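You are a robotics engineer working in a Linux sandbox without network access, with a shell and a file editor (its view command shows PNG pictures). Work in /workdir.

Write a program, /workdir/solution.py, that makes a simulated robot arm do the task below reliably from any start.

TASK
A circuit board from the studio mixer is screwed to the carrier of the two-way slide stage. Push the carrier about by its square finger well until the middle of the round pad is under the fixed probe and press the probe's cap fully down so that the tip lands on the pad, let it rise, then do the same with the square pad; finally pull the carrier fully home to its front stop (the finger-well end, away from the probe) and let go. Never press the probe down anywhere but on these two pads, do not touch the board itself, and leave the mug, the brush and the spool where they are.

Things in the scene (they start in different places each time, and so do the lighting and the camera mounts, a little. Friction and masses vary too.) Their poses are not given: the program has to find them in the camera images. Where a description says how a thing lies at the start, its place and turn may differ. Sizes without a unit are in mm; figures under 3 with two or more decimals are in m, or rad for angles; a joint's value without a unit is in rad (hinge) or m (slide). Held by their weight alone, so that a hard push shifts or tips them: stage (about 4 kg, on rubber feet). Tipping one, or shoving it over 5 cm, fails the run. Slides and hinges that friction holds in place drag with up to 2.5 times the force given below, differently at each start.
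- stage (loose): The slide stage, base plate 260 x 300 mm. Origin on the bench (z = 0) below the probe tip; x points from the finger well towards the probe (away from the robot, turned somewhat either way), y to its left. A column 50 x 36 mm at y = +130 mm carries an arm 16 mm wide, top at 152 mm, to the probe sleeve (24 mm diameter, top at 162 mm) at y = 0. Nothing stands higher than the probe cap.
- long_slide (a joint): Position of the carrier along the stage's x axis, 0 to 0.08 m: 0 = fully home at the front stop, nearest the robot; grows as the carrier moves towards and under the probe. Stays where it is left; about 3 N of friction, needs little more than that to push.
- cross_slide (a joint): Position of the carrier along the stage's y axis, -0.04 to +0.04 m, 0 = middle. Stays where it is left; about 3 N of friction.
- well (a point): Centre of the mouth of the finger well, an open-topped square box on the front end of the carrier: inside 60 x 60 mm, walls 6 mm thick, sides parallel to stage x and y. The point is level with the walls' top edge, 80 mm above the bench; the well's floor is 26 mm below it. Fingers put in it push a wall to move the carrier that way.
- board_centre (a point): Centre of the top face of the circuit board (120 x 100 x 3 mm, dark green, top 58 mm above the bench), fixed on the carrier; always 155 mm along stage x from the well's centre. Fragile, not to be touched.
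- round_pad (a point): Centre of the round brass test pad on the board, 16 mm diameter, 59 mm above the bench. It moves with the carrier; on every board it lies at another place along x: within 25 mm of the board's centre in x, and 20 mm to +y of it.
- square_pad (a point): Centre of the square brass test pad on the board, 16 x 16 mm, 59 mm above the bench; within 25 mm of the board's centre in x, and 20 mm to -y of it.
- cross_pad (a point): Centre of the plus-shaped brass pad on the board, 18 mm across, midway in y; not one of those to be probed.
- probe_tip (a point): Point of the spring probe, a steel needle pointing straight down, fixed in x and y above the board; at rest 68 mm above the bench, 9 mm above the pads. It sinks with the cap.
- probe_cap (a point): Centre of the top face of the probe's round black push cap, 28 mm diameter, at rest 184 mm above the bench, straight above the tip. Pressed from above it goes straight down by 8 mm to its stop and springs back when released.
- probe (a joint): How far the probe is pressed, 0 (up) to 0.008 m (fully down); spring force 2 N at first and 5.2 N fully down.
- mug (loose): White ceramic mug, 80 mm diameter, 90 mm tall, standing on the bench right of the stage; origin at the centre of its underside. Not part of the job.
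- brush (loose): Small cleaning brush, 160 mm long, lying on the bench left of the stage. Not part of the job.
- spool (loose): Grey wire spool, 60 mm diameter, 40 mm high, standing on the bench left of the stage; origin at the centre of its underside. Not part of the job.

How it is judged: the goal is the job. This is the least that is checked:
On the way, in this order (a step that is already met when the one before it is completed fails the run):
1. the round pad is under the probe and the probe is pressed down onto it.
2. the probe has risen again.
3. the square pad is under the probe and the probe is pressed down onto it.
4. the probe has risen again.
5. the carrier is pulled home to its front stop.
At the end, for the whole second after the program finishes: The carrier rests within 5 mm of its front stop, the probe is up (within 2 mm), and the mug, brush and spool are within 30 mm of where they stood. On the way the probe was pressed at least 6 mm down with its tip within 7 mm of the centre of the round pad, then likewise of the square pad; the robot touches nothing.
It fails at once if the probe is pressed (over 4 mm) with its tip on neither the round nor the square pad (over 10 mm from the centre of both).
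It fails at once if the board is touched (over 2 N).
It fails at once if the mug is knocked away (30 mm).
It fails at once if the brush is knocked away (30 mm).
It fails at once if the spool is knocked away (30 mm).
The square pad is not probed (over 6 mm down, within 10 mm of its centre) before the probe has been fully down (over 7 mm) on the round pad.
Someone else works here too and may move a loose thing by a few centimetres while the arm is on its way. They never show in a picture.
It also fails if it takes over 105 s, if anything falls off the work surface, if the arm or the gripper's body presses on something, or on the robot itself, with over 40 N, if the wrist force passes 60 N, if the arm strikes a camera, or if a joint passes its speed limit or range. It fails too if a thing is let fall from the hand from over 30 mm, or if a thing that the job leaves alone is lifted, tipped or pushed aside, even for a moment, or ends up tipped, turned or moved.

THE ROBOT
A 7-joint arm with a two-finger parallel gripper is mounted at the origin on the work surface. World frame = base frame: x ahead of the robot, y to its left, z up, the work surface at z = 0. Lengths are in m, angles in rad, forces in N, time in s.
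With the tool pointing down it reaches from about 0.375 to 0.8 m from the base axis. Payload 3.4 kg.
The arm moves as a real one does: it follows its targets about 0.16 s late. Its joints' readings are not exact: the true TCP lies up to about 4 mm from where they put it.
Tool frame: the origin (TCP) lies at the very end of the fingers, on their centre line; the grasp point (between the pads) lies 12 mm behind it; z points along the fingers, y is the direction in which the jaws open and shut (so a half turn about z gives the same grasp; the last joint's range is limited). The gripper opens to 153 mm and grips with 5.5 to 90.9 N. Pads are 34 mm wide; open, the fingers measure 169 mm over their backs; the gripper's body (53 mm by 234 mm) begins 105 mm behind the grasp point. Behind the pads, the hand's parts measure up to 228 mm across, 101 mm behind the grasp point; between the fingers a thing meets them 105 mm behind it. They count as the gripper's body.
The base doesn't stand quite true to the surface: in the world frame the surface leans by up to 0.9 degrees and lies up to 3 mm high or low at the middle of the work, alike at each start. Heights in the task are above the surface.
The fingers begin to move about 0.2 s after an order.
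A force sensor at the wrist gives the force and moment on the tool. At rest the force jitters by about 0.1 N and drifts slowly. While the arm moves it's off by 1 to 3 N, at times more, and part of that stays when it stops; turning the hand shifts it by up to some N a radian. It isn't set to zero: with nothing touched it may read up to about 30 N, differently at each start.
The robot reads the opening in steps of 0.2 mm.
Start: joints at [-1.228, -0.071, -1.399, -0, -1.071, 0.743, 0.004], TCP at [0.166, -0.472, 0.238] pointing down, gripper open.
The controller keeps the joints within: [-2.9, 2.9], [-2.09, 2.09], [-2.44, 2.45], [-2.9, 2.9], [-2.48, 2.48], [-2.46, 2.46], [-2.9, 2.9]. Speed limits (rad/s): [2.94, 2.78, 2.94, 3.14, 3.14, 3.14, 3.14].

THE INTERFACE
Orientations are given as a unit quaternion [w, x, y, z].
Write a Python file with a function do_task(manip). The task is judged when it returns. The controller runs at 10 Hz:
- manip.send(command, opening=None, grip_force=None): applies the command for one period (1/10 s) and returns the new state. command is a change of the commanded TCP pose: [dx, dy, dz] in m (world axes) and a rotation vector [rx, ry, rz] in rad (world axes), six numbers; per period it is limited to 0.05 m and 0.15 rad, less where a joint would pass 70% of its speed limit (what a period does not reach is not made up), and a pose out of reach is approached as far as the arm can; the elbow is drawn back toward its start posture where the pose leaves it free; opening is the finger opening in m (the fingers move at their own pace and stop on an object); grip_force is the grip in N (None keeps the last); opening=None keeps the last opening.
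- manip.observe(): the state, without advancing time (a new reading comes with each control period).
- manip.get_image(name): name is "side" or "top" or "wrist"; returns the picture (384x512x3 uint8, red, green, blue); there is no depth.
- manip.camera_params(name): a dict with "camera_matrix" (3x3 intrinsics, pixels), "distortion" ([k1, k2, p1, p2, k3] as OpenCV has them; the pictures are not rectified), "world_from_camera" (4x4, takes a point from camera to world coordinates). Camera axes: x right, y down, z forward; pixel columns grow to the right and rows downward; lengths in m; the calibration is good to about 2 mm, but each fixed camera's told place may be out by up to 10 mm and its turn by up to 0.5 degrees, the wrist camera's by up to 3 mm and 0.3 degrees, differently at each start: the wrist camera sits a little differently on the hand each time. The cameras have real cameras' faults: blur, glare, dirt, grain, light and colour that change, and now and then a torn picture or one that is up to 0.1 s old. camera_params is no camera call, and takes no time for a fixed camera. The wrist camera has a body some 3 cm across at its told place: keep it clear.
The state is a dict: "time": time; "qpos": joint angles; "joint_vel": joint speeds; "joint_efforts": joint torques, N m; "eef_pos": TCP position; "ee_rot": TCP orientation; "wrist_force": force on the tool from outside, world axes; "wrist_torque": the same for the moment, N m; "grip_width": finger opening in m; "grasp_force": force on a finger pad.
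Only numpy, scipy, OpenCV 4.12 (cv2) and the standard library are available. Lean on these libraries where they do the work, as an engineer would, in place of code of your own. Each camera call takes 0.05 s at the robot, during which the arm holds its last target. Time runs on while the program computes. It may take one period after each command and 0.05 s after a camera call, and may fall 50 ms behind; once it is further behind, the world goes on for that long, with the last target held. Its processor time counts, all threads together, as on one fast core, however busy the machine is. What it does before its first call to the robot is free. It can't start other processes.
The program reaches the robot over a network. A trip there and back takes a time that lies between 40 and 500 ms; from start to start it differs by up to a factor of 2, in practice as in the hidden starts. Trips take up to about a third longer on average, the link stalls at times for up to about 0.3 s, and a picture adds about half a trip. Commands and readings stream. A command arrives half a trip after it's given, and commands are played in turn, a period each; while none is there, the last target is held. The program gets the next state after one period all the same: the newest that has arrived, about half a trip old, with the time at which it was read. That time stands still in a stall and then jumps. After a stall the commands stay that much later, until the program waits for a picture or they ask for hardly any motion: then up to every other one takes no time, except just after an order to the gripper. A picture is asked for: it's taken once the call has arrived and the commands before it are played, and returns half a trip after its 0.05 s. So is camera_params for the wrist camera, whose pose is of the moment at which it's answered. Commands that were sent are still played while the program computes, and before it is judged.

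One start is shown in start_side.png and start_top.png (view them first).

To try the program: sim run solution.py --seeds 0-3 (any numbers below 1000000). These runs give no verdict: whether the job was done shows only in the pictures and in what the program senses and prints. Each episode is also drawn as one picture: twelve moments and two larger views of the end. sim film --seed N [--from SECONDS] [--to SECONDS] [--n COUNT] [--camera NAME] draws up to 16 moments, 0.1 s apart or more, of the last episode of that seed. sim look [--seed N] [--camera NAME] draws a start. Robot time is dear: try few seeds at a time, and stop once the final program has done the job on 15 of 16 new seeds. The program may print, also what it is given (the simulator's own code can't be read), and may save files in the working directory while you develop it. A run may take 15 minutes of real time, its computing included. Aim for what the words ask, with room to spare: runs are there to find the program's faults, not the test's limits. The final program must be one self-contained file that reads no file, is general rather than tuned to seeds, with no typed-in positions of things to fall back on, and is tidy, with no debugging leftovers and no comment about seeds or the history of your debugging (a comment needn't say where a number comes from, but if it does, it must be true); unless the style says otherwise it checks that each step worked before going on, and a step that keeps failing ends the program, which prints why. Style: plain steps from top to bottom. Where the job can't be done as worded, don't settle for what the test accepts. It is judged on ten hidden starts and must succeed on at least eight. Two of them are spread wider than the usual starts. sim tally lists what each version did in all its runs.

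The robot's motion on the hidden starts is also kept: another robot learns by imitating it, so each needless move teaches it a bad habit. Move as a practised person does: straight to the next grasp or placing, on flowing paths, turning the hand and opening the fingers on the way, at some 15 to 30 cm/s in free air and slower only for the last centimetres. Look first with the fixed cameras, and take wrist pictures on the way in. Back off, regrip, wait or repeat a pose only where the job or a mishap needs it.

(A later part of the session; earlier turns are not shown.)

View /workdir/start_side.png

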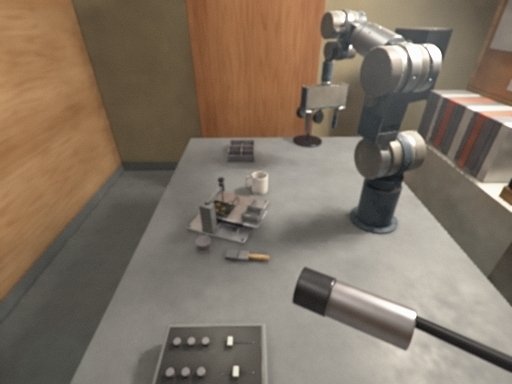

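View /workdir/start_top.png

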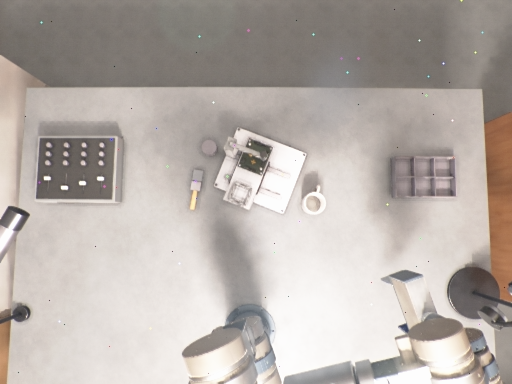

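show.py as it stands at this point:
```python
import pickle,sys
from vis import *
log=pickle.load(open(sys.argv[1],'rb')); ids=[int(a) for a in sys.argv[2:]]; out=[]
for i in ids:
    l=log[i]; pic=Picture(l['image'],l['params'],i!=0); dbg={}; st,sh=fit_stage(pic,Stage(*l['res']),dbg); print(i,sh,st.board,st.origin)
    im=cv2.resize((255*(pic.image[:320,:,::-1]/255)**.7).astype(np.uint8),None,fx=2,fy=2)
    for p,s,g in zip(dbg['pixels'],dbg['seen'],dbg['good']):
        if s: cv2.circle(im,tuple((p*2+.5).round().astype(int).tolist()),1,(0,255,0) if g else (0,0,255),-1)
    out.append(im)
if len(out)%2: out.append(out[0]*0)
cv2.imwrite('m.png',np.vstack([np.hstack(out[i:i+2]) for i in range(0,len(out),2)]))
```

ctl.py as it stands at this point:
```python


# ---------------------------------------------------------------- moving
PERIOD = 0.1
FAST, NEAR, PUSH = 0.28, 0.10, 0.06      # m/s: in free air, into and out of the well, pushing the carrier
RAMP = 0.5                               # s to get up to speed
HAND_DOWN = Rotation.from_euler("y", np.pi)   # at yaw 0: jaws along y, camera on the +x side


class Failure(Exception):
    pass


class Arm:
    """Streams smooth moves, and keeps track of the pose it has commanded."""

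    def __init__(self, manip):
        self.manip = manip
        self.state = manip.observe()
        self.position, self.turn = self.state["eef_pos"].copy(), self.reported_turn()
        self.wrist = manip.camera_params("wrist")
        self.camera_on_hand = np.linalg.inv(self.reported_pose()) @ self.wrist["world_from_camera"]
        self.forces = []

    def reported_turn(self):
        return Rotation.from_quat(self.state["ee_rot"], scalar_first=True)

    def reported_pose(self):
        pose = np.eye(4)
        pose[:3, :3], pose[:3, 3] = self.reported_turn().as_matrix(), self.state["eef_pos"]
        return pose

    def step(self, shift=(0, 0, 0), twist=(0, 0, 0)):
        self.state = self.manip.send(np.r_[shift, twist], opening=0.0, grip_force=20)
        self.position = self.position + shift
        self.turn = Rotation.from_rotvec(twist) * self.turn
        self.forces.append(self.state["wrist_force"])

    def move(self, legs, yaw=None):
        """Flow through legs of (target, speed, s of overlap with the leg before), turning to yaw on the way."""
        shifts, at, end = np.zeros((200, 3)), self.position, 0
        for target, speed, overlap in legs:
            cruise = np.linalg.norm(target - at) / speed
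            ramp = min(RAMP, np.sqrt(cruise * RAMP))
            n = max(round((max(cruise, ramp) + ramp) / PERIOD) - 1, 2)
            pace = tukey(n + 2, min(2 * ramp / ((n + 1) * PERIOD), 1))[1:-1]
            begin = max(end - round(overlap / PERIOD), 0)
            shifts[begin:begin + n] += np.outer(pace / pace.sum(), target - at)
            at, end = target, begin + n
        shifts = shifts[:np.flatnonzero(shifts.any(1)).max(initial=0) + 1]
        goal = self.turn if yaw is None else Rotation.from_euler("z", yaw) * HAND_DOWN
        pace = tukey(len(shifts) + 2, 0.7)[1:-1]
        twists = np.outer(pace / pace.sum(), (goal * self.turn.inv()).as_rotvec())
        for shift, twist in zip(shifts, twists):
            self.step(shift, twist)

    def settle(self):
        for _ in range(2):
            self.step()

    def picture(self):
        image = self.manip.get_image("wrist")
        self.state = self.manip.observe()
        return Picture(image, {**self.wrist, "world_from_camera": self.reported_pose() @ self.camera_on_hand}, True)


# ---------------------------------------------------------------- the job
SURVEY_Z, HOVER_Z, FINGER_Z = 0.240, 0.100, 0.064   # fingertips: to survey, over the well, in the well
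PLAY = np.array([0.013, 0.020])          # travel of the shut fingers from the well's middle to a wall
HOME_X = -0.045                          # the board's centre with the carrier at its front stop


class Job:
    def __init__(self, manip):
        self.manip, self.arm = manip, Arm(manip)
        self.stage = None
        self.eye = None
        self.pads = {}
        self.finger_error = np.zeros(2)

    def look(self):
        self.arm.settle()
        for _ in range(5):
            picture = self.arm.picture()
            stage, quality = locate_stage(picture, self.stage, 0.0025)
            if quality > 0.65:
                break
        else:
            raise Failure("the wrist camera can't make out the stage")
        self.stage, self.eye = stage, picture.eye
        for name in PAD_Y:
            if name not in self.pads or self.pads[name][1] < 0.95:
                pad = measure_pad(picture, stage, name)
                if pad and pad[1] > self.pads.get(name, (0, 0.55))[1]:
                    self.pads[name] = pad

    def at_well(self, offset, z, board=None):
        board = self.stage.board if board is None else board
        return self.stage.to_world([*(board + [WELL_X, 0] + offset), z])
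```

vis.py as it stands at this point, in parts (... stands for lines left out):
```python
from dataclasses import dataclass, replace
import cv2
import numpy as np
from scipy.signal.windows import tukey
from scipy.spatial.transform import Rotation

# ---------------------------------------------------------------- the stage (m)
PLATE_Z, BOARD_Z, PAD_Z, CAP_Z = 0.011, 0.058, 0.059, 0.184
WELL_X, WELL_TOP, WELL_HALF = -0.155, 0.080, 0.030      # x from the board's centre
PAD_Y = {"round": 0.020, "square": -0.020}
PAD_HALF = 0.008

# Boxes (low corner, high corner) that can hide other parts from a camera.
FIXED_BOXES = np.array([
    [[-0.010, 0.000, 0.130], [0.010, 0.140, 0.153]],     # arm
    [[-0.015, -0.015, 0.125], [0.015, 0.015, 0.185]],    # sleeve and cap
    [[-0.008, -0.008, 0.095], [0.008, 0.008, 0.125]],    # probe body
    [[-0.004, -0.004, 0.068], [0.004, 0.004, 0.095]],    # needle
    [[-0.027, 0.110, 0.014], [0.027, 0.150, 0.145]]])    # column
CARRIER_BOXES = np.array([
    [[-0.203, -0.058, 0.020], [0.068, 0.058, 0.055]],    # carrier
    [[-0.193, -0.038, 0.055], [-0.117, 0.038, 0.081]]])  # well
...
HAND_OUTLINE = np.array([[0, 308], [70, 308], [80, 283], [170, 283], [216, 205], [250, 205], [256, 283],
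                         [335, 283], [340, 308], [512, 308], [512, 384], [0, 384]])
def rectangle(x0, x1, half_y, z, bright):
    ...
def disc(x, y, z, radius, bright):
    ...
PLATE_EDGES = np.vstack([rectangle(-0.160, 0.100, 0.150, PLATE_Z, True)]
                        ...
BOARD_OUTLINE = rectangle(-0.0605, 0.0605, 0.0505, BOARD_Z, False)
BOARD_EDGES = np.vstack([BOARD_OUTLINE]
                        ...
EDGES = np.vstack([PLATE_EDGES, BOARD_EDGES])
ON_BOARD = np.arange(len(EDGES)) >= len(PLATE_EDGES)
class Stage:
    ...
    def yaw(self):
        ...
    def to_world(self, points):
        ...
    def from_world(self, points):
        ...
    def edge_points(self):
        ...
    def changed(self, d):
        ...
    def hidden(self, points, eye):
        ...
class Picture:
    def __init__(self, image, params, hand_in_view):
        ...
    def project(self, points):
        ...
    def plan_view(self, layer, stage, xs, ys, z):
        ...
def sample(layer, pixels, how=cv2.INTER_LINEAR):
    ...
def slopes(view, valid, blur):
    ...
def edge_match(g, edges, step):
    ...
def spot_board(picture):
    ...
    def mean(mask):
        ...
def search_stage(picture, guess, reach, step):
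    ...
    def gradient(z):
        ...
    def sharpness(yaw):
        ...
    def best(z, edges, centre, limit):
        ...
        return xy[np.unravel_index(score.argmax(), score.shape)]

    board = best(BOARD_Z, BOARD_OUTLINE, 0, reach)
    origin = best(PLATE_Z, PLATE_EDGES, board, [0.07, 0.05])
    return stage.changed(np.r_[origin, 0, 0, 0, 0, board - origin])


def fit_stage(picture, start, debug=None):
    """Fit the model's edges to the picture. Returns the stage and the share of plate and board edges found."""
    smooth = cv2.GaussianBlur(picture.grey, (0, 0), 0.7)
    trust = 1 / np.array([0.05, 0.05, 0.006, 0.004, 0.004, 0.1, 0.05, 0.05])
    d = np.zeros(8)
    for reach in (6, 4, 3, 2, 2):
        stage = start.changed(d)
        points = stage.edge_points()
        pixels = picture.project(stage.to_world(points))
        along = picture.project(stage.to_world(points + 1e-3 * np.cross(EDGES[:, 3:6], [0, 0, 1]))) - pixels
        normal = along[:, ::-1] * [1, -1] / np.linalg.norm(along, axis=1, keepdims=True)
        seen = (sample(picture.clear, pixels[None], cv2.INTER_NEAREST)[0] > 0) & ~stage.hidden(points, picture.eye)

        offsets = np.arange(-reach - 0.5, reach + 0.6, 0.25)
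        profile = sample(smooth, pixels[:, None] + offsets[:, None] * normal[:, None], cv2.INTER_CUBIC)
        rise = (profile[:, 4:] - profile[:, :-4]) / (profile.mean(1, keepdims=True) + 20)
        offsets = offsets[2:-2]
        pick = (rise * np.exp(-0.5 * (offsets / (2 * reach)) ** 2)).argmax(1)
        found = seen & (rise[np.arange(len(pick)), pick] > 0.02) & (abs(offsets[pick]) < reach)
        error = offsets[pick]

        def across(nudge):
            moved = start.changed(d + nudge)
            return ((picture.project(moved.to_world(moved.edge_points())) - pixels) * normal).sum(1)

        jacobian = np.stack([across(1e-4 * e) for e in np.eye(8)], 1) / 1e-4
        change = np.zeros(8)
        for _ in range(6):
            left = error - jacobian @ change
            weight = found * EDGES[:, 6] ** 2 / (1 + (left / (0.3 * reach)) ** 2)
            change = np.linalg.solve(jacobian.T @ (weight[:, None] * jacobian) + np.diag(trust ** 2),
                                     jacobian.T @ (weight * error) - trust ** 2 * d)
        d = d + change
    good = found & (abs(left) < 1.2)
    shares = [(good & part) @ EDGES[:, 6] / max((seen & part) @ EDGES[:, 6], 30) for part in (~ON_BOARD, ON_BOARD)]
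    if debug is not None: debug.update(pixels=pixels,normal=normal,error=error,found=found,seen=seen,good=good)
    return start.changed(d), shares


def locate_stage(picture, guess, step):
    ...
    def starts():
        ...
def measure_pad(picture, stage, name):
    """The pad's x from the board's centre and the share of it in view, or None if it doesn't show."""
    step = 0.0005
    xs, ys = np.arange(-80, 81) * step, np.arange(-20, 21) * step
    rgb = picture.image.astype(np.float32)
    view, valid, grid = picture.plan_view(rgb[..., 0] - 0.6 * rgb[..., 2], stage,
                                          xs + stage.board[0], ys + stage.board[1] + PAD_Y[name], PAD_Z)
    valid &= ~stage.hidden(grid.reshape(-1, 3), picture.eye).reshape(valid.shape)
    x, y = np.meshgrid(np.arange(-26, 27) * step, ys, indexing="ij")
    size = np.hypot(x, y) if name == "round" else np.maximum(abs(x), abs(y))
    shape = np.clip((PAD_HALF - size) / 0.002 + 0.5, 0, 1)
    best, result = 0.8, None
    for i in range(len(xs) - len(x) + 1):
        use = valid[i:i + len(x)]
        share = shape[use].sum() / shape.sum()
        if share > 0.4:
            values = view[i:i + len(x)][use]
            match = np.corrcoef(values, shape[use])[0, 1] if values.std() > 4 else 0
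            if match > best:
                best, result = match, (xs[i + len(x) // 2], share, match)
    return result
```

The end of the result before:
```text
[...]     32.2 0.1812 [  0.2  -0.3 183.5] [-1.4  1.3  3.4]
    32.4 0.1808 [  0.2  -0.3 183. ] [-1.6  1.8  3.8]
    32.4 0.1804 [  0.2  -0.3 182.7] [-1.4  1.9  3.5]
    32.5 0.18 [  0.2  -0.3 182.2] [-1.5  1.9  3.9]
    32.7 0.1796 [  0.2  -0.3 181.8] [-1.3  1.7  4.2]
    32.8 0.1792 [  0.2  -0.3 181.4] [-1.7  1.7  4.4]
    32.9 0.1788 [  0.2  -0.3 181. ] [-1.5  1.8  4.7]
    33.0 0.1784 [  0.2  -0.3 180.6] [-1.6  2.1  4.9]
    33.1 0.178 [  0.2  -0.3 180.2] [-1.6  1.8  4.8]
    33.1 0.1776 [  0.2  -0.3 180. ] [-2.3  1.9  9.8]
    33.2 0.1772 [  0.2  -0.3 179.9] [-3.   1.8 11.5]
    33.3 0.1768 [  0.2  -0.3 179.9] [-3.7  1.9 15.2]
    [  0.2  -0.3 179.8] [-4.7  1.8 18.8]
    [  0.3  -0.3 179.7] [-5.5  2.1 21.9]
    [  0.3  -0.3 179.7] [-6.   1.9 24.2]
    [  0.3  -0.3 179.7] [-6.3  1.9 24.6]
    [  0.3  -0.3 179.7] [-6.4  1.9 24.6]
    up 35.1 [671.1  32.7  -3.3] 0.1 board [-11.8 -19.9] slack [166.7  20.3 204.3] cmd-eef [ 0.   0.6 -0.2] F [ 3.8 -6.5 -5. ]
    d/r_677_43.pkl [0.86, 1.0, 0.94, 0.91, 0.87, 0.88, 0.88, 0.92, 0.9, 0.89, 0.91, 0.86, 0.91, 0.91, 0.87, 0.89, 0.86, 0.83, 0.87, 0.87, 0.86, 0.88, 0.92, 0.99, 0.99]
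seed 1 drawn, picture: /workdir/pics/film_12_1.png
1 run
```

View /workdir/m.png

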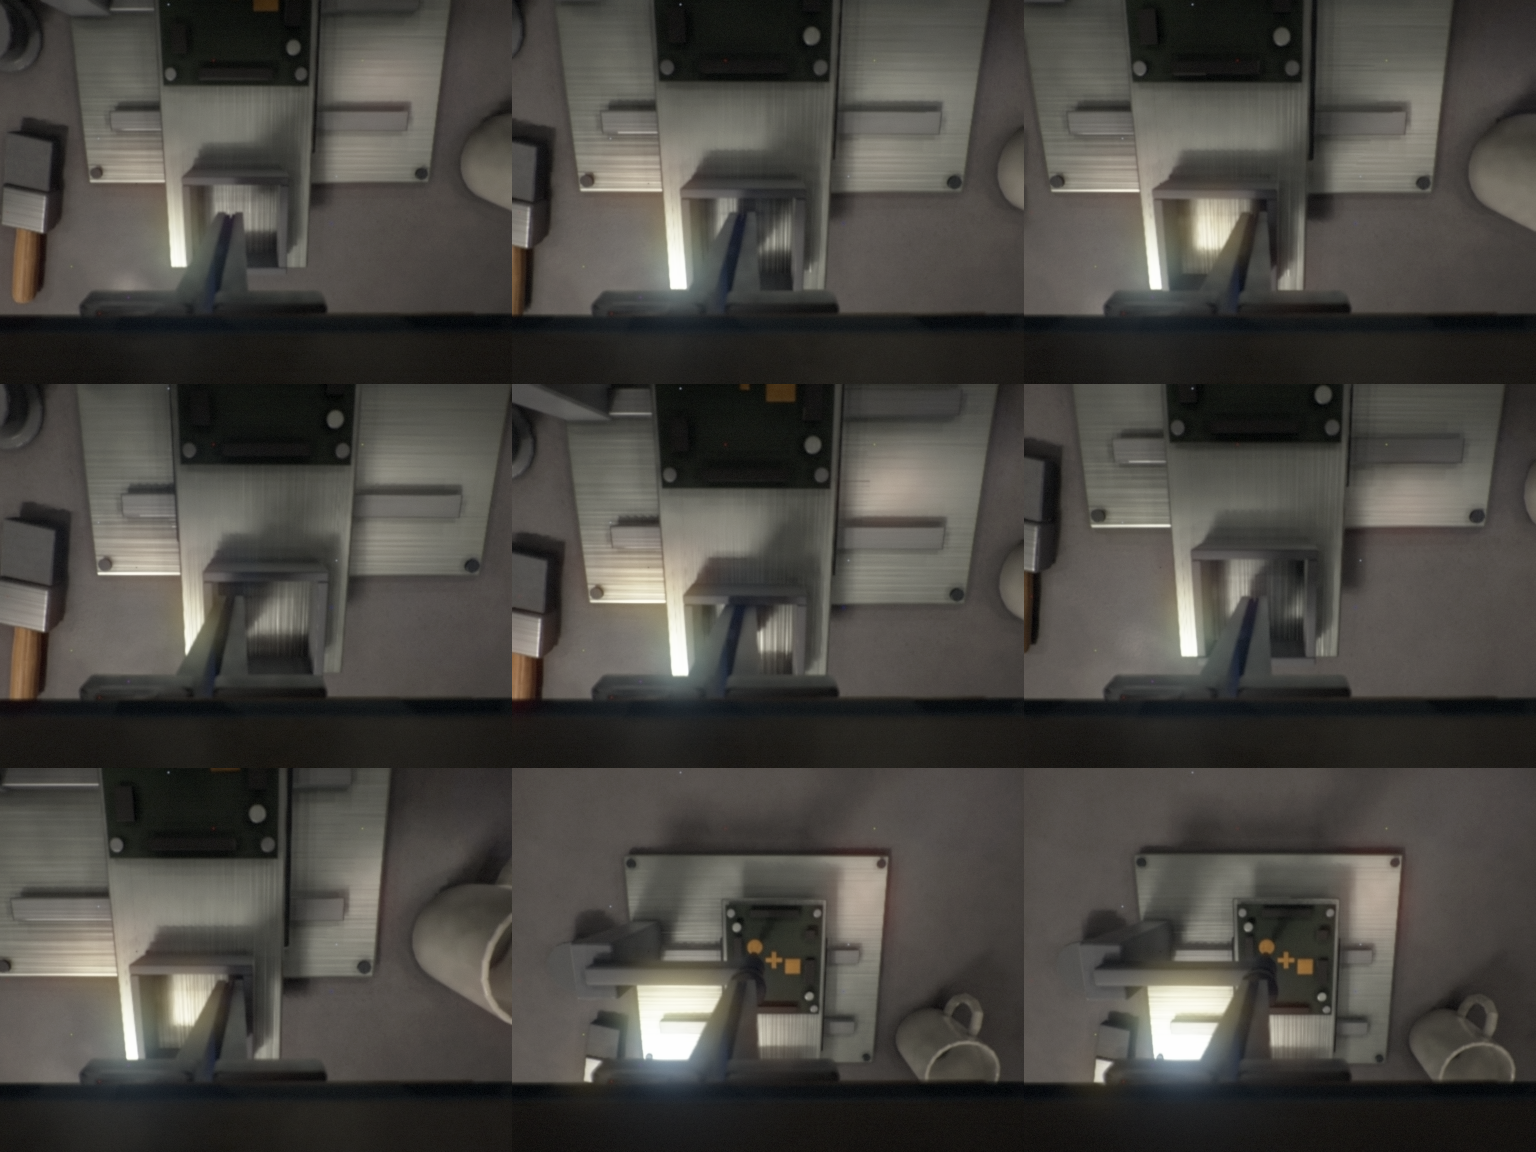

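```bash
cd /workdir; cat > head.py <<'E'
"""Probe the round pad and then the square pad of the board on the slide stage, then pull the carrier home.

The top camera finds the stage; after that every wrist picture is fitted with an edge model of the base plate
and the board, which tells where the carrier stands under the probe. The fingers stay shut throughout.
"""
E
cat > ctl.py <<'E'


# ---------------------------------------------------------------- moving
PERIOD = 0.1
FAST, NEAR, PUSH = 0.28, 0.12, 0.08           # m/s: in free air, in and out of the well, pushing the carrier
RAMP = 0.5                                    # s to get up to speed
BUMP_FORCE = 28.0
HAND_DOWN = Rotation.from_euler("y", np.pi)   # at yaw 0: jaws along y, camera on the +x side


class Mishap(Exception):
    """A step went wrong, and may be tried again."""


class Failure(Exception):
    """The job can't go on."""


class Arm:
    """Streams smooth moves with the fingers shut, and keeps track of the pose it has commanded."""

    def __init__(self, manip):
        self.manip = manip
        self.wrist = manip.camera_params("wrist")
        self.state = manip.observe()
        self.position, self.turn = self.state["eef_pos"].copy(), self.reported_turn()
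        self.camera_on_hand = np.linalg.inv(self.reported_pose()) @ self.wrist["world_from_camera"]

    def reported_turn(self):
        return Rotation.from_quat(self.state["ee_rot"], scalar_first=True)

    def reported_pose(self):
        pose = np.eye(4)
        pose[:3, :3], pose[:3, 3] = self.reported_turn().as_matrix(), self.state["eef_pos"]
        return pose

    def step(self, shift=(0, 0, 0), twist=(0, 0, 0)):
        self.state = self.manip.send(np.r_[shift, twist], opening=0.0, grip_force=20)
        self.position = self.position + shift
        self.turn = Rotation.from_rotvec(twist) * self.turn

    def move(self, legs, yaw=None, guarded=False):
        """Flow through legs of (target, speed, seconds of overlap with the leg before), turning to yaw on the way."""
        pieces, at, end = [], self.position, 0
        for target, speed, overlap in legs:
            cruise = np.linalg.norm(target - at) / speed
            ramp = min(RAMP, np.sqrt(cruise * RAMP))
            count = max(round((max(cruise, ramp) + ramp) / PERIOD) - 1, 2)
            begin = max(end - round(overlap / PERIOD), 0)
            pieces.append((begin, np.outer(pace(count, 2 * ramp / ((count + 1) * PERIOD)), target - at)))
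            at, end = target, begin + count
        shifts = np.zeros((max(begin + len(piece) for begin, piece in pieces), 3))
        for begin, piece in pieces:
            shifts[begin:begin + len(piece)] += piece
        turn = self.turn if yaw is None else Rotation.from_euler("z", yaw) * HAND_DOWN
        twists = np.outer(pace(len(shifts), 0.7), (turn * self.turn.inv()).as_rotvec())

        rest = self.state["wrist_force"]
        for shift, twist in zip(shifts, twists):
            self.step(shift, twist)
            if guarded and np.linalg.norm(self.state["wrist_force"] - rest) > BUMP_FORCE:
                raise Mishap("the fingers ran into something")

    def picture(self):
        """A wrist picture, taken once the lagging arm has caught up."""
        self.step()
        self.step()
        image = self.manip.get_image("wrist")
        self.state = self.manip.observe()
        at_rest = abs(self.state["joint_vel"]).max() < 0.01
        if at_rest and np.linalg.norm(self.state["eef_pos"] - self.position) > 0.008:   # a target was out of reach
            self.position, self.turn = self.state["eef_pos"].copy(), self.reported_turn()
        return Picture(image, {**self.wrist, "world_from_camera": self.reported_pose() @ self.camera_on_hand}, True)


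def pace(count, ramp_share):
    """The share of a move to make in each of `count` periods: speed up, cruise, slow down."""
    speed = tukey(count + 2, min(ramp_share, 1))[1:-1]
    return speed / speed.sum()


# ---------------------------------------------------------------- the steps of the job
SURVEY_Z, OVER_CAP_Z, OVER_WELL_Z, IN_WELL_Z = 0.240, 0.204, 0.100, 0.064   # heights of the fingertips
PLAY = np.array([0.0145, 0.023])   # commanded travel from the well's middle until the carrier moves
WALL_GAP = 0.009                   # kept from the walls when going in or out
ON_TARGET = 0.0018                 # per axis, for a push to count as done
SAFE_TO_PRESS = 0.004
STROKE = 0.008
TOUCH_FORCE, STOP_FORCE = 1.3, 8.0   # under the probe spring's 2 N at rest, over its 5.2 N fully down


class Job:
    def __init__(self, manip):
        self.manip, self.arm = manip, Arm(manip)
        self.stage = None
        self.eye = None                               # where the last picture was taken from
        self.sightings = {name: [] for name in PAD_Y}
        self.finger_error = np.zeros(2)               # of the fingers against the camera, learnt by pushing

    def in_well(self, offset, z):
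        return self.stage.to_world([*(self.stage.board + [WELL_X, 0] + offset), z])

    def offset_in_well(self):
        return self.stage.from_world(self.arm.position)[:2] - self.stage.board - [WELL_X, 0]

    def pad_goal(self, name):
        """Where the board's centre stands when this pad is under the probe."""
        x, share = np.array(self.sightings[name]).T
        return -np.array([np.average(x, weights=share ** 4), PAD_Y[name]])

    def find_stage(self):
        """Find the stage with the top camera. Returns the round pad's rough x, if it shows."""
        params, best = self.manip.camera_params("top"), 0
        for _ in range(4):
            picture = Picture(self.manip.get_image("top"), params, False)
            guess = spot_board(picture)
            fits = [locate_stage(picture, guess, 0.004)]
            if abs(fits[0][0].yaw) > 0.6:             # near 45 degrees the stage's x and y can be mixed up
                other = Rotation.from_euler("z", -np.sign(fits[0][0].yaw) * 0.9)
                fits.append(locate_stage(picture, replace(guess, turn=other), 0.004))
            stage, quality = max(fits, key=lambda fit: fit[1])
            if quality > best:
                best, pad = quality, measure_pad(picture, stage, "round")
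                self.stage, self.eye = replace(stage, origin=stage.origin * [1, 1, 0]), picture.eye
            if best > 0.55:
                break
        if best < 0.35:
            raise Failure("the top camera can't make out the stage")
        return pad and pad[0]

    def look(self, board=None):
        """Measure the stage, the carrier (expected with its board at `board`) and any pad in view."""
        guess = self.stage if board is None else replace(self.stage, board=board)
        for _ in range(4):
            picture = self.arm.picture()
            stage, quality = locate_stage(picture, guess, 0.0025)
            if quality > 0.68:
                break
        else:
            raise Mishap("the wrist camera can't make out the stage")
        self.stage, self.eye = stage, picture.eye
        for name, sightings in self.sightings.items():
            pad = measure_pad(picture, stage, name)
            if pad:
                sightings.append(pad)

    def survey(self, name, rough_x=None):
        """Look at the board from the place nearest the well from which the probe's arm won't hide this pad."""
        def in_view(x, eye):
            line = np.linspace([x - 0.012, PAD_Y[name], PAD_Z], [x + 0.012, PAD_Y[name], PAD_Z], 9)
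            return 1 - self.stage.hidden(line + [*self.stage.board, 0], eye).mean()

        spots = np.linspace(-0.025, 0.025, 11) if rough_x is None else [rough_x]
        likely = [1.1 - in_view(x, self.eye) for x in spots]
        to_camera = (self.stage.turn * HAND_DOWN).apply(self.arm.camera_on_hand[:3, 3])

        def worth(ahead):
            eye = self.in_well([ahead, 0], SURVEY_Z) + to_camera
            return np.average([in_view(x, eye) for x in spots], weights=likely) - ahead

        target = self.in_well([max(np.arange(0.025, 0.14, 0.01), key=worth), 0], SURVEY_Z)
        legs, start = [(target, FAST, RAMP)], self.arm.position
        if np.linalg.norm(target - start) > 0.3:      # swing round the base, not across it
            middle = (start + target) / 2
            middle[:2] *= 0.47 * (np.hypot(*start[:2]) + np.hypot(*target[:2])) / np.hypot(*middle[:2])
            legs.insert(0, (middle, FAST, 0))
        self.arm.move(legs, self.stage.yaw)
        self.look()

    def clear_of_walls(self, offset):
        return np.clip(offset - self.finger_error, WALL_GAP - PLAY, PLAY - WALL_GAP) + self.finger_error

    def sides_to_push(self, goal):
        """Per axis, the wall (+1, -1, or 0 for none) that takes the carrier to the goal."""
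        way = goal - self.stage.board
        return np.sign(way) * (abs(way) > ON_TARGET)

    def go_over_well(self, goal):
        """Come to rest just above the well, near the walls to be pushed, and make sure that it is still there."""
        for _ in range(3):
            entry = self.finger_error + self.sides_to_push(goal) * (PLAY - WALL_GAP)
            here = self.stage.from_world(self.arm.position)
            target = self.in_well(entry, OVER_WELL_Z)
            if here[0] > -0.1 and here[2] < SURVEY_Z - 0.02:   # at the probe: let it rise, leave it, then go down
                legs = [(self.stage.to_world([*here[:2], OVER_CAP_Z - 0.004]), NEAR, 0),
                        (self.in_well(entry, OVER_CAP_Z - 0.004), FAST, 0.2), (target, FAST, 0.5)]
            else:
                legs = [(target, FAST, 0)]
            self.arm.move(legs, self.stage.yaw)
            self.look()
            if abs(self.offset_in_well() - entry).max() < 0.008:
                return
        raise Mishap("the well is not where it was seen")

    def push_carrier(self, goal, short):
        """Dip into the well and push until the board's centre is at the goal, aiming `short` of it at first."""
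        touching = np.zeros(2)
        for attempt in range(7):
            sides = self.sides_to_push(goal)
            if not sides.any():
                return
            way = (goal - self.stage.board - sides * short * (attempt == 0)) * abs(sides)
            walls = self.finger_error + sides * PLAY
            offset, legs = self.offset_in_well(), []
            # A wall that is pushed drags the carrier along the other axis too, so meet both walls at once.
            if ((sides != 0) & (sides != touching)).any():
                offset = self.clear_of_walls(np.where(sides != 0, walls, offset))
                legs.append((self.in_well(offset, IN_WELL_Z), NEAR, 0))
                offset = np.where(sides != 0, walls, offset)
                legs.append((self.in_well(offset, IN_WELL_Z), PUSH, 0.2))
                touching = sides
            legs.append((self.in_well(offset + way, IN_WELL_Z), PUSH, 0.1))
            self.arm.move(legs, guarded=True)
            self.look(self.stage.board + way)
            error = np.clip(self.offset_in_well() - sides * PLAY, -0.005, 0.005)
            self.finger_error = np.where(sides != 0, error, self.finger_error)
        raise Mishap("the carrier won't go where it is pushed")

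    def way_up(self, z):
        """Legs that leave the walls, if the fingers are in the well, and rise to z."""
        here = self.stage.from_world(self.arm.position)
        if here[2] > WELL_TOP:
            return [(self.stage.to_world([*here[:2], z]), FAST, 0)]
        offset = self.clear_of_walls(self.offset_in_well())
        return [(self.in_well(offset, here[2] + 0.003), NEAR, 0), (self.in_well(offset, z), FAST, 0.2)]

    def go_over_cap(self, name):
        """Come to rest above the cap and check, from this second side, that the pad is under the probe."""
        self.arm.move(self.way_up(OVER_CAP_Z) + [(self.stage.to_world([0, 0, OVER_CAP_Z]), FAST, 0.5)])
        self.look()
        if np.hypot(*self.stage.from_world(self.arm.position)[:2]) > 0.008:
            self.arm.move([(self.stage.to_world([0, 0, OVER_CAP_Z]), NEAR, 0)], self.stage.yaw)
            self.look()
        miss = np.linalg.norm(self.pad_goal(name) - self.stage.board)
        if miss > SAFE_TO_PRESS:
            raise Mishap(f"the {name} pad is {miss * 1000:.0f} mm from under the probe")
        return miss

    def press_cap(self):
        """Press until the probe's stop is felt. Readings come late, so the target never leads the last
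        reading in free air by much more than the probe's stroke."""
        arm, cap = self.arm, self.stage.to_world([0, 0, CAP_Z])
        rest, free, speed, felt = arm.state["wrist_force"][2], cap[2] + STROKE, 0, 0
        while felt < 2:
            z, force = arm.state["eef_pos"][2], arm.state["wrist_force"][2] - rest
            felt = felt + 1 if force > STOP_FORCE else 0
            if force < TOUCH_FORCE:
                free = min(free, z)
            if arm.position[2] < cap[2] - STROKE - 0.012:
                raise Mishap("the probe's stop was not felt")
            lowest = min(free - STROKE, z) - 0.001
            speed = np.clip((arm.position[2] - lowest) / (2 * PERIOD), 0.0015, min(speed + 0.015, 0.04))
            arm.step([*(0.4 * (cap - arm.position)[:2]), 0 if felt else -speed * PERIOD])
        if z > cap[2]:
            raise Mishap("the fingers met something above the cap")

    def probe(self, name, rough_x=None):
        for _ in range(4):
            if self.sightings[name]:
                break
            self.rise_clear()
            self.survey(name, rough_x)
            rough_x = None
        if not self.sightings[name]:
            raise Mishap(f"the {name} pad can't be seen")
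        if self.sides_to_push(self.pad_goal(name)).any():
            self.go_over_well(self.pad_goal(name))
            self.push_carrier(self.pad_goal(name), short=0.0005 if self.finger_error.any() else 0.0012)
        miss = self.go_over_cap(name)
        self.press_cap()
        print(f"{name} pad probed, {miss * 1000:.1f} mm from its middle")

    def pull_home(self):
        self.go_over_well(np.array([HOME_X, self.stage.board[1]]))
        self.push_carrier(np.array([HOME_X, self.stage.board[1]]), short=-0.001)
        print(f"carrier home, {max(self.stage.board[0] - HOME_X, 0) * 1000:.1f} mm from its stop")
        self.arm.move(self.way_up(OVER_WELL_Z + 0.03))

    def rise_clear(self):
        """Go straight up to where nothing can be met."""
        if self.arm.position[2] < SURVEY_Z - 0.02:
            self.arm.move(self.way_up(SURVEY_Z))

    def persist(self, step, *args):
        """Do a step; after a mishap get clear, look at the whole stage afresh and try again."""
        for attempt in range(3):
            try:
                if attempt:
                    self.survey("round")
                return step(*args)
            except Mishap as mishap:
                reason = mishap
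                print(f"mishap: {reason}")
                self.rise_clear()
        raise Failure(reason)


def do_task(manip):
    job = Job(manip)
    try:
        rough_x = job.find_stage()
        job.persist(job.probe, "round", rough_x)
        job.persist(job.probe, "square")
        job.persist(job.pull_home)
    except Failure as failure:
        print(f"giving up: {failure}")
E
python3 - <<'E'
s=open('vis.py').read()
s=s.replace("WELL_X, WELL_TOP, WELL_HALF = -0.155, 0.080, 0.030      # x from the board's centre","WELL_X, WELL_TOP = -0.155, 0.080   # x from the board's centre\nHOME_X = -0.0455                   # the board's centre with the carrier at its front stop")
s=s.replace("(xs[i + len(x) // 2], share, match)","(xs[i + len(x) // 2], share)").replace("if share > 0.4:","if share > 0.55:")
open('vis.py','w').write(s)
E
cat > trace.py <<'E'

np.set_printoptions(precision=1,suppress=True,linewidth=200)
_look=Job.look
def look(J,*a):
    _look(J,*a); s=J.stage; A=J.arm
    print(' ',round(A.state['time'],1),s.origin*1e3,round(np.degrees(s.yaw),1),'b',s.board*1e3,'off',J.offset_in_well()*1e3,'z',round(s.from_world(A.position)[2]*1e3),'lag',(A.position-A.state['eef_pos'])*1e3,'F',s.turn.inv().apply(A.state['wrist_force']))
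Job.look=look
_fs=Job.find_stage
def fs(J):
    r=_fs(J); s=J.stage; print('  top',s.origin*1e3,round(np.degrees(s.yaw),1),s.board*1e3,r); return r
Job.find_stage=fs
_pc=Job.press_cap
def pc(J):
    A=J.arm; L=[]; os=A.step; f0=A.state['wrist_force'][2]; z0=J.stage.origin[2]
    def st(*a): os(*a); L.append(f"{(A.state['eef_pos'][2]-z0)*1e3-184:.1f}:{A.state['wrist_force'][2]-f0:.1f}")
    A.step=st
    try: _pc(J)
    finally: A.step=os; print('  press',' '.join(L)); print('  pads',{k:[(round(float(x)*1e3,1),round(float(s),1)) for x,s in v] for k,v in J.sightings.items()})
Job.press_cap=pc
E
cat > build.sh <<'E'
cat head.py vis.py ctl.py | sed '/if debug is not None/d; s/, debug=None//' > solution.py
cat solution.py trace.py dump.py > dev.py
E
sh build.sh; sim run dev.py --seeds 1-2
```

```text
seed 1: ran (29.53 s, 0.2 s of it while the program computed)
  peaks (forces smoothed over 0.04 s; joint_speed as a share of its limit): {'wrist_N': 14.44, 'joint_speed': 0.31}
  printed:
      top [676.8  43.   -0. ] -0.4 [-20.7  16. ] 0.016
      3.7 [685.2  31.8  -3.6] 0.0 b [-20.   16.2] off [16.2 12.1] z 244 lag [ 0.4  1.2 -0.7] F [ 3.6 -6.5 -5.5]
      5.2 [685.4  32.3  -1.6] 0.1 b [-20.   16.3] off [  5.2 -14.1] z 98 lag [-1.2  0.1 -2.1] F [ 3.6 -6.2 -4.8]
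      7.5 [684.1  32.5  -1.4] 0.1 b [-16.9 -17.3] off [ 15.1 -24.9] z 64 lag [ 1.3 -1.1 -0.7] F [-1.4  0.4 -2. ]
      8.2 [684.   32.3  -1.5] 0.1 b [-16.8 -19.8] off [ 15.1 -25. ] z 64 lag [ 1.3 -1.1 -0.6] F [-1.1  0.6 -3. ]
      10.4 [681.8  31.8  -4.1] -0.1 b [-17.1 -19.8] off [173.7  20.4] z 207 lag [ 0.8  0.8 -1.5] F [ 3.7 -6.5 -5.3]
      press 24.0:0.4 23.9:0.0 23.6:-0.1 23.0:0.2 20.0:0.7 16.3:1.2 12.6:0.7 9.0:-0.5 4.9:0.3 2.4:2.2 1.5:2.2 0.8:3.2 -0.3:3.4 -1.6:3.7 -2.3:4.2 -2.8:4.3 -2.9:4.2 -3.1:4.3 -3.3:4.5 -3.5:4.5 -3.6:4.8 -3.8:4.8 -4.0:6.4 -4.0:7.3 -4.0:8.7 -4.0:9.8 -4.1:11.3
      pads {'round': [(16.5, 1.0), (19.0, 0.6)], 'square': [(-4.5, 1.0), (-4.5, 0.6), (-6.5, 0.6), (-6.5, 0.6), (-4.5, 1.0)]}
    round pad probed, 0.4 mm from its middle
      15.1 [685.7  32.7  -1.6] 0.1 b [-17. -20.] off [ 2.2 12.1] z 98 lag [-1.4  0.6 -2.2] F [ 3.5 -7.  -5.2]
      17.5 [684.4  31.7  -1.4] 0.0 b [ 5.3 20.2] off [15.3 21.1] z 64 lag [ 1.5  1.9 -0.5] F [ -1.1 -13.6  -3.7]
      19.6 [681.8  31.8  -4.5] -0.0 b [ 5.3 20.2] off [151.9 -20.5] z 207 lag [ 0.8  0.2 -1.5] F [ 3.5 -6.7 -5.5]
      press 24.6:0.4 24.4:0.3 24.2:-0.1 23.5:0.3 21.5:-0.3 17.9:1.0 14.1:-0.2 9.1:-0.4 6.1:-0.1 2.9:2.0 1.5:3.2 0.9:3.5 0.2:3.4 -0.9:4.1 -1.5:4.1 -1.8:4.3 -1.9:4.4 -2.1:4.3 -2.2:4.6 -2.4:4.8 -2.5:4.8 -2.7:4.7 -2.9:4.9 -3.0:4.6 -3.2:4.8 -3.3:4.9 -3.4:5.0 -3.6:6.5 -3.6:7.3 -3.6:9.0 -3.6:10.0 -3.7:11.5
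      pads {'round': [(16.5, 1.0), (19.0, 0.6), (16.5, 1.0)], 'square': [(-4.5, 1.0), (-4.5, 0.6), (-6.5, 0.6), (-6.5, 0.6), (-4.5, 1.0), (-3.0, 0.6)]}
    square pad probed, 0.7 mm from its middle
      24.9 [685.7  32.1  -1.6] 0.1 b [ 5.4 20.1] off [-8.6 -1.7] z 97 lag [-1.4  0.1 -2.2] F [ 3.6 -6.6 -5.1]
      27.2 [685.5  31.9  -0.9] 0.1 b [-44.7  20.4] off [-15.2  -1.6] z 63 lag [-2.6  0.5 -1.6] F [ 8.6 -8.5 -6.7]
    carrier home, 0.8 mm from its stop
    d/r_677_43.pkl [0.86, 1.0, 0.94, 0.99, 0.93, 0.96, 0.98, 0.88, 0.99, 0.96, 0.84]
seed 2: ran (30.02 s, 0.07 s of it while the program computed)
  peaks (forces smoothed over 0.04 s; joint_speed as a share of its limit): {'wrist_N': 13.39, 'joint_speed': 0.28}
  printed:
      top [648.9 -11.8  -0. ] -32.4 [ 2.2 28.7] -0.0155
      3.8 [638.1 -12.   -3.2] -32.4 b [ 2.6 28. ] off [33.9  6.6] z 243 lag [ 0.5  1.4 -0.7] F [  1.4  -3.4 -17.6]
      5.3 [638.2 -11.5  -1.9] -32.3 b [ 2.5 27.9] off [  5.8 -14. ] z 99 lag [-1.4  0.3 -2.1] F [  1.5  -3.2 -17.7]
      7.7 [637.4 -11.1  -2.1] -32.2 b [ 17.1 -18.6] off [ 12.9 -23. ] z 64 lag [-1.2 -1.2 -1. ] F [ -2.5   2.7 -16.8]
      9.6 [636.  -10.6  -3.8] -32.2 b [ 17.4 -18.8] off [138.8  19.2] z 206 lag [ 0.7 -0.2 -1.9] F [  1.5  -3.5 -18. ]
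      press 23.4:0.4 22.8:0.1 22.4:0.3 21.7:1.2 18.2:0.1 14.3:0.1 10.9:0.4 6.9:-0.3 3.6:1.8 2.1:1.9 1.1:2.8 0.3:3.3 -0.3:3.4 -0.8:3.8 -1.0:3.8 -1.1:4.1 -1.3:3.8 -1.5:3.9 -1.7:3.7 -2.0:4.2 -2.2:4.5 -2.4:4.4 -2.6:4.7 -2.7:4.6 -2.9:4.5 -3.0:4.7 -3.2:4.7 -3.3:4.7 -3.5:4.7 -3.6:5.0 -3.7:5.0 -3.9:6.1 -3.9:6.8 -3.9:8.7 -3.9:9.6 -4.0:10.9
      pads {'round': [(-16.0, 1.0), (-15.5, 1.0), (-15.5, 0.6)], 'square': [(-22.5, 1.0), (-22.0, 1.0), (-22.0, 1.0), (-22.5, 1.0)]}
    round pad probed, 2.1 mm from its middle
      15.2 [638.8 -11.4  -2.1] -32.3 b [ 17.1 -19. ] off [ 1.6 13.2] z 98 lag [-1.2 -0.2 -2.2] F [  1.1  -3.1 -17.9]
      17.5 [637.2 -11.5  -1.6] -32.2 b [21.3 19.6] off [14.7 23.9] z 63 lag [ 1.8  1.5 -0.6] F [ -2.4  -8.7 -13.8]
      19.6 [637.4 -11.3  -3.7] -32.2 b [21.7 19.7] off [133. -20.] z 206 lag [ 0.6 -0.7 -1.2] F [  1.7  -3.  -18.2]
      press 23.3:0.2 23.1:0.7 22.7:0.2 22.0:0.1 19.1:0.8 15.6:0.5 10.3:0.3 7.0:0.2 3.2:2.3 1.8:2.4 0.9:3.1 0.3:3.6 -0.3:3.4 -0.9:3.9 -1.1:4.0 -1.3:3.8 -1.5:4.0 -1.7:4.4 -1.9:4.2 -2.0:4.2 -2.1:4.5 -2.2:4.4 -2.4:4.7 -2.5:4.7 -2.7:4.5 -2.8:4.7 -3.0:4.6 -3.1:4.8 -3.3:4.9 -3.4:4.9 -3.6:4.9 -3.7:5.0 -3.9:5.1 -4.0:5.0 -4.0:7.1 -4.1:8.8 -4.1:9.9 -4.1:11.7
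      pads {'round': [(-16.0, 1.0), (-15.5, 1.0), (-15.5, 0.6), (-18.0, 0.6), (-16.0, 1.0)], 'square': [(-22.5, 1.0), (-22.0, 1.0), (-22.0, 1.0), (-22.5, 1.0), (-22.0, 1.0), (-19.5, 0.6)]}
    square pad probed, 0.6 mm from its middle
      25.2 [638.9 -11.5  -1.9] -32.3 b [21.3 19.5] off [-6.2  0.2] z 98 lag [-1.1 -0.1 -2.2] F [  1.7  -3.2 -18.4]
      27.8 [637.9 -11.7  -1.5] -32.2 b [-45.8  19.6] off [-14.4   1.1] z 63 lag [-2.2  1.4 -1. ] F [ 13.5  -6.3 -19.8]
    carrier home, 0.0 mm from its stop
    d/r_649_-12.pkl [0.93, 0.98, 0.98, 0.94, 0.98, 0.96, 0.92, 0.98, 0.96, 0.98]
seed 1 drawn, picture: /workdir/pics/film_14_1.png
seed 2 drawn, picture: /workdir/pics/film_14_2.png
2 run
```

View /workdir/pics/film_14_2.png

```bash
cd /workdir; sim film --seed 2 --from 10.5 --to 13.5 --n 4 --camera wrist;  sim film --seed 2 --from 12.5 --to 12.6 --n 1 --camera side; python3 show.py d/r_649_-12.pkl 3 4 6 7
```

View /workdir/m.png

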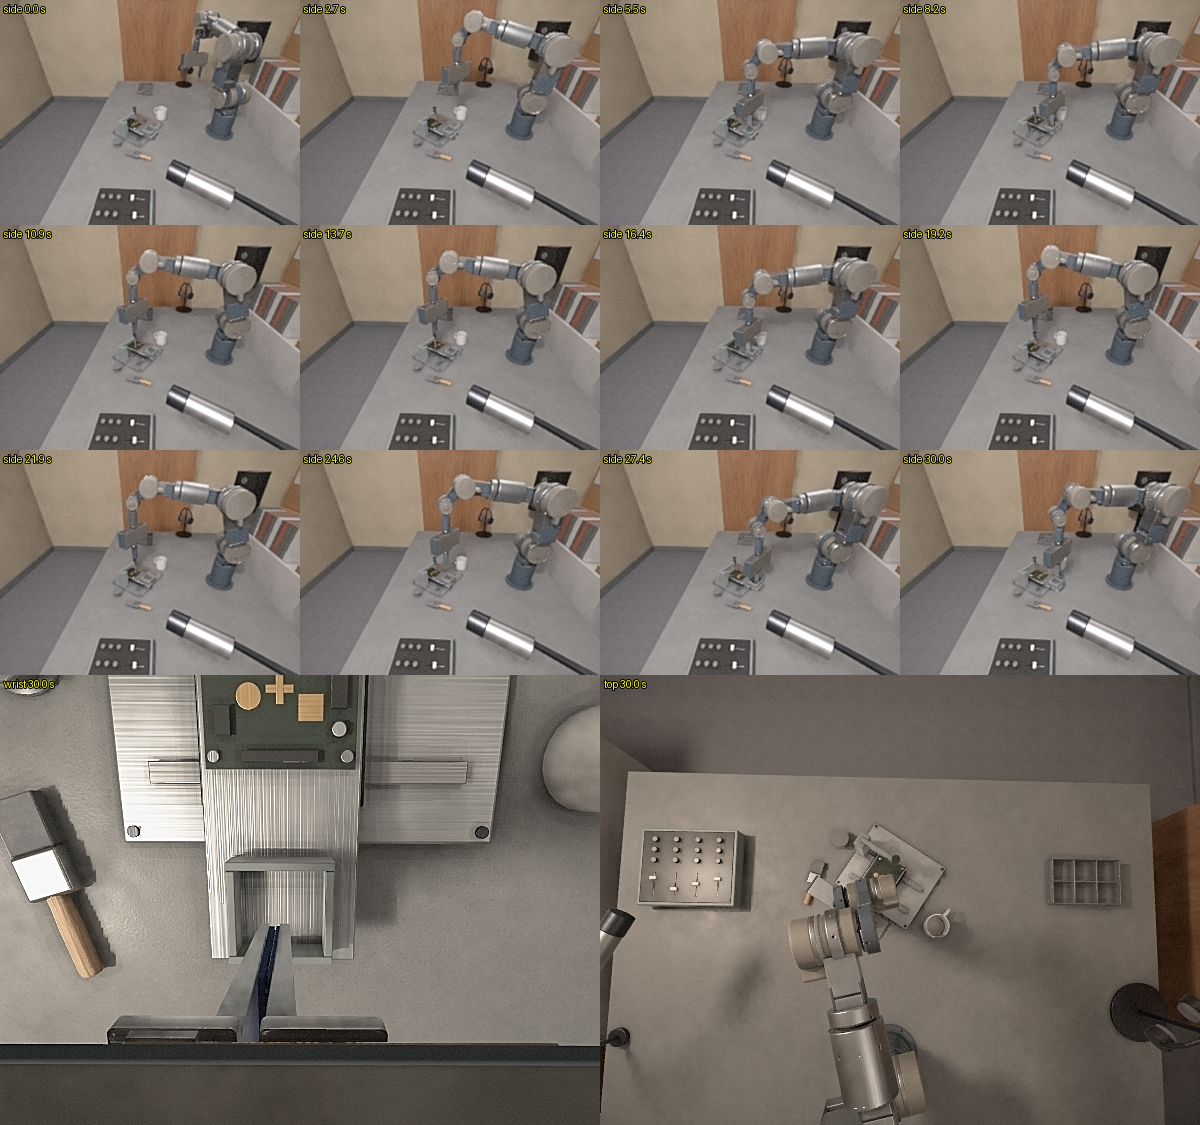

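```text
picture: /workdir/pics/part_0_2.png
picture: /workdir/pics/part_1_2.png
3 [np.float64(0.9368421052631579), np.float64(1.0)] [ 0.01705477 -0.01869696] [ 0.63742754 -0.01111256 -0.00196953]
4 [np.float64(0.9817073170731707), np.float64(0.9915254237288136)] [ 0.01739862 -0.01871849] [ 0.63600988 -0.01055775 -0.00380334]
6 [np.float64(0.9333333333333333), np.float64(1.0)] [0.0212833 0.01959  ] [ 0.63721378 -0.01151421 -0.00152065]
7 [np.float64(0.9878048780487805), np.float64(1.0)] [0.02171256 0.01967906] [ 0.63738441 -0.01135926 -0.00380292]
```

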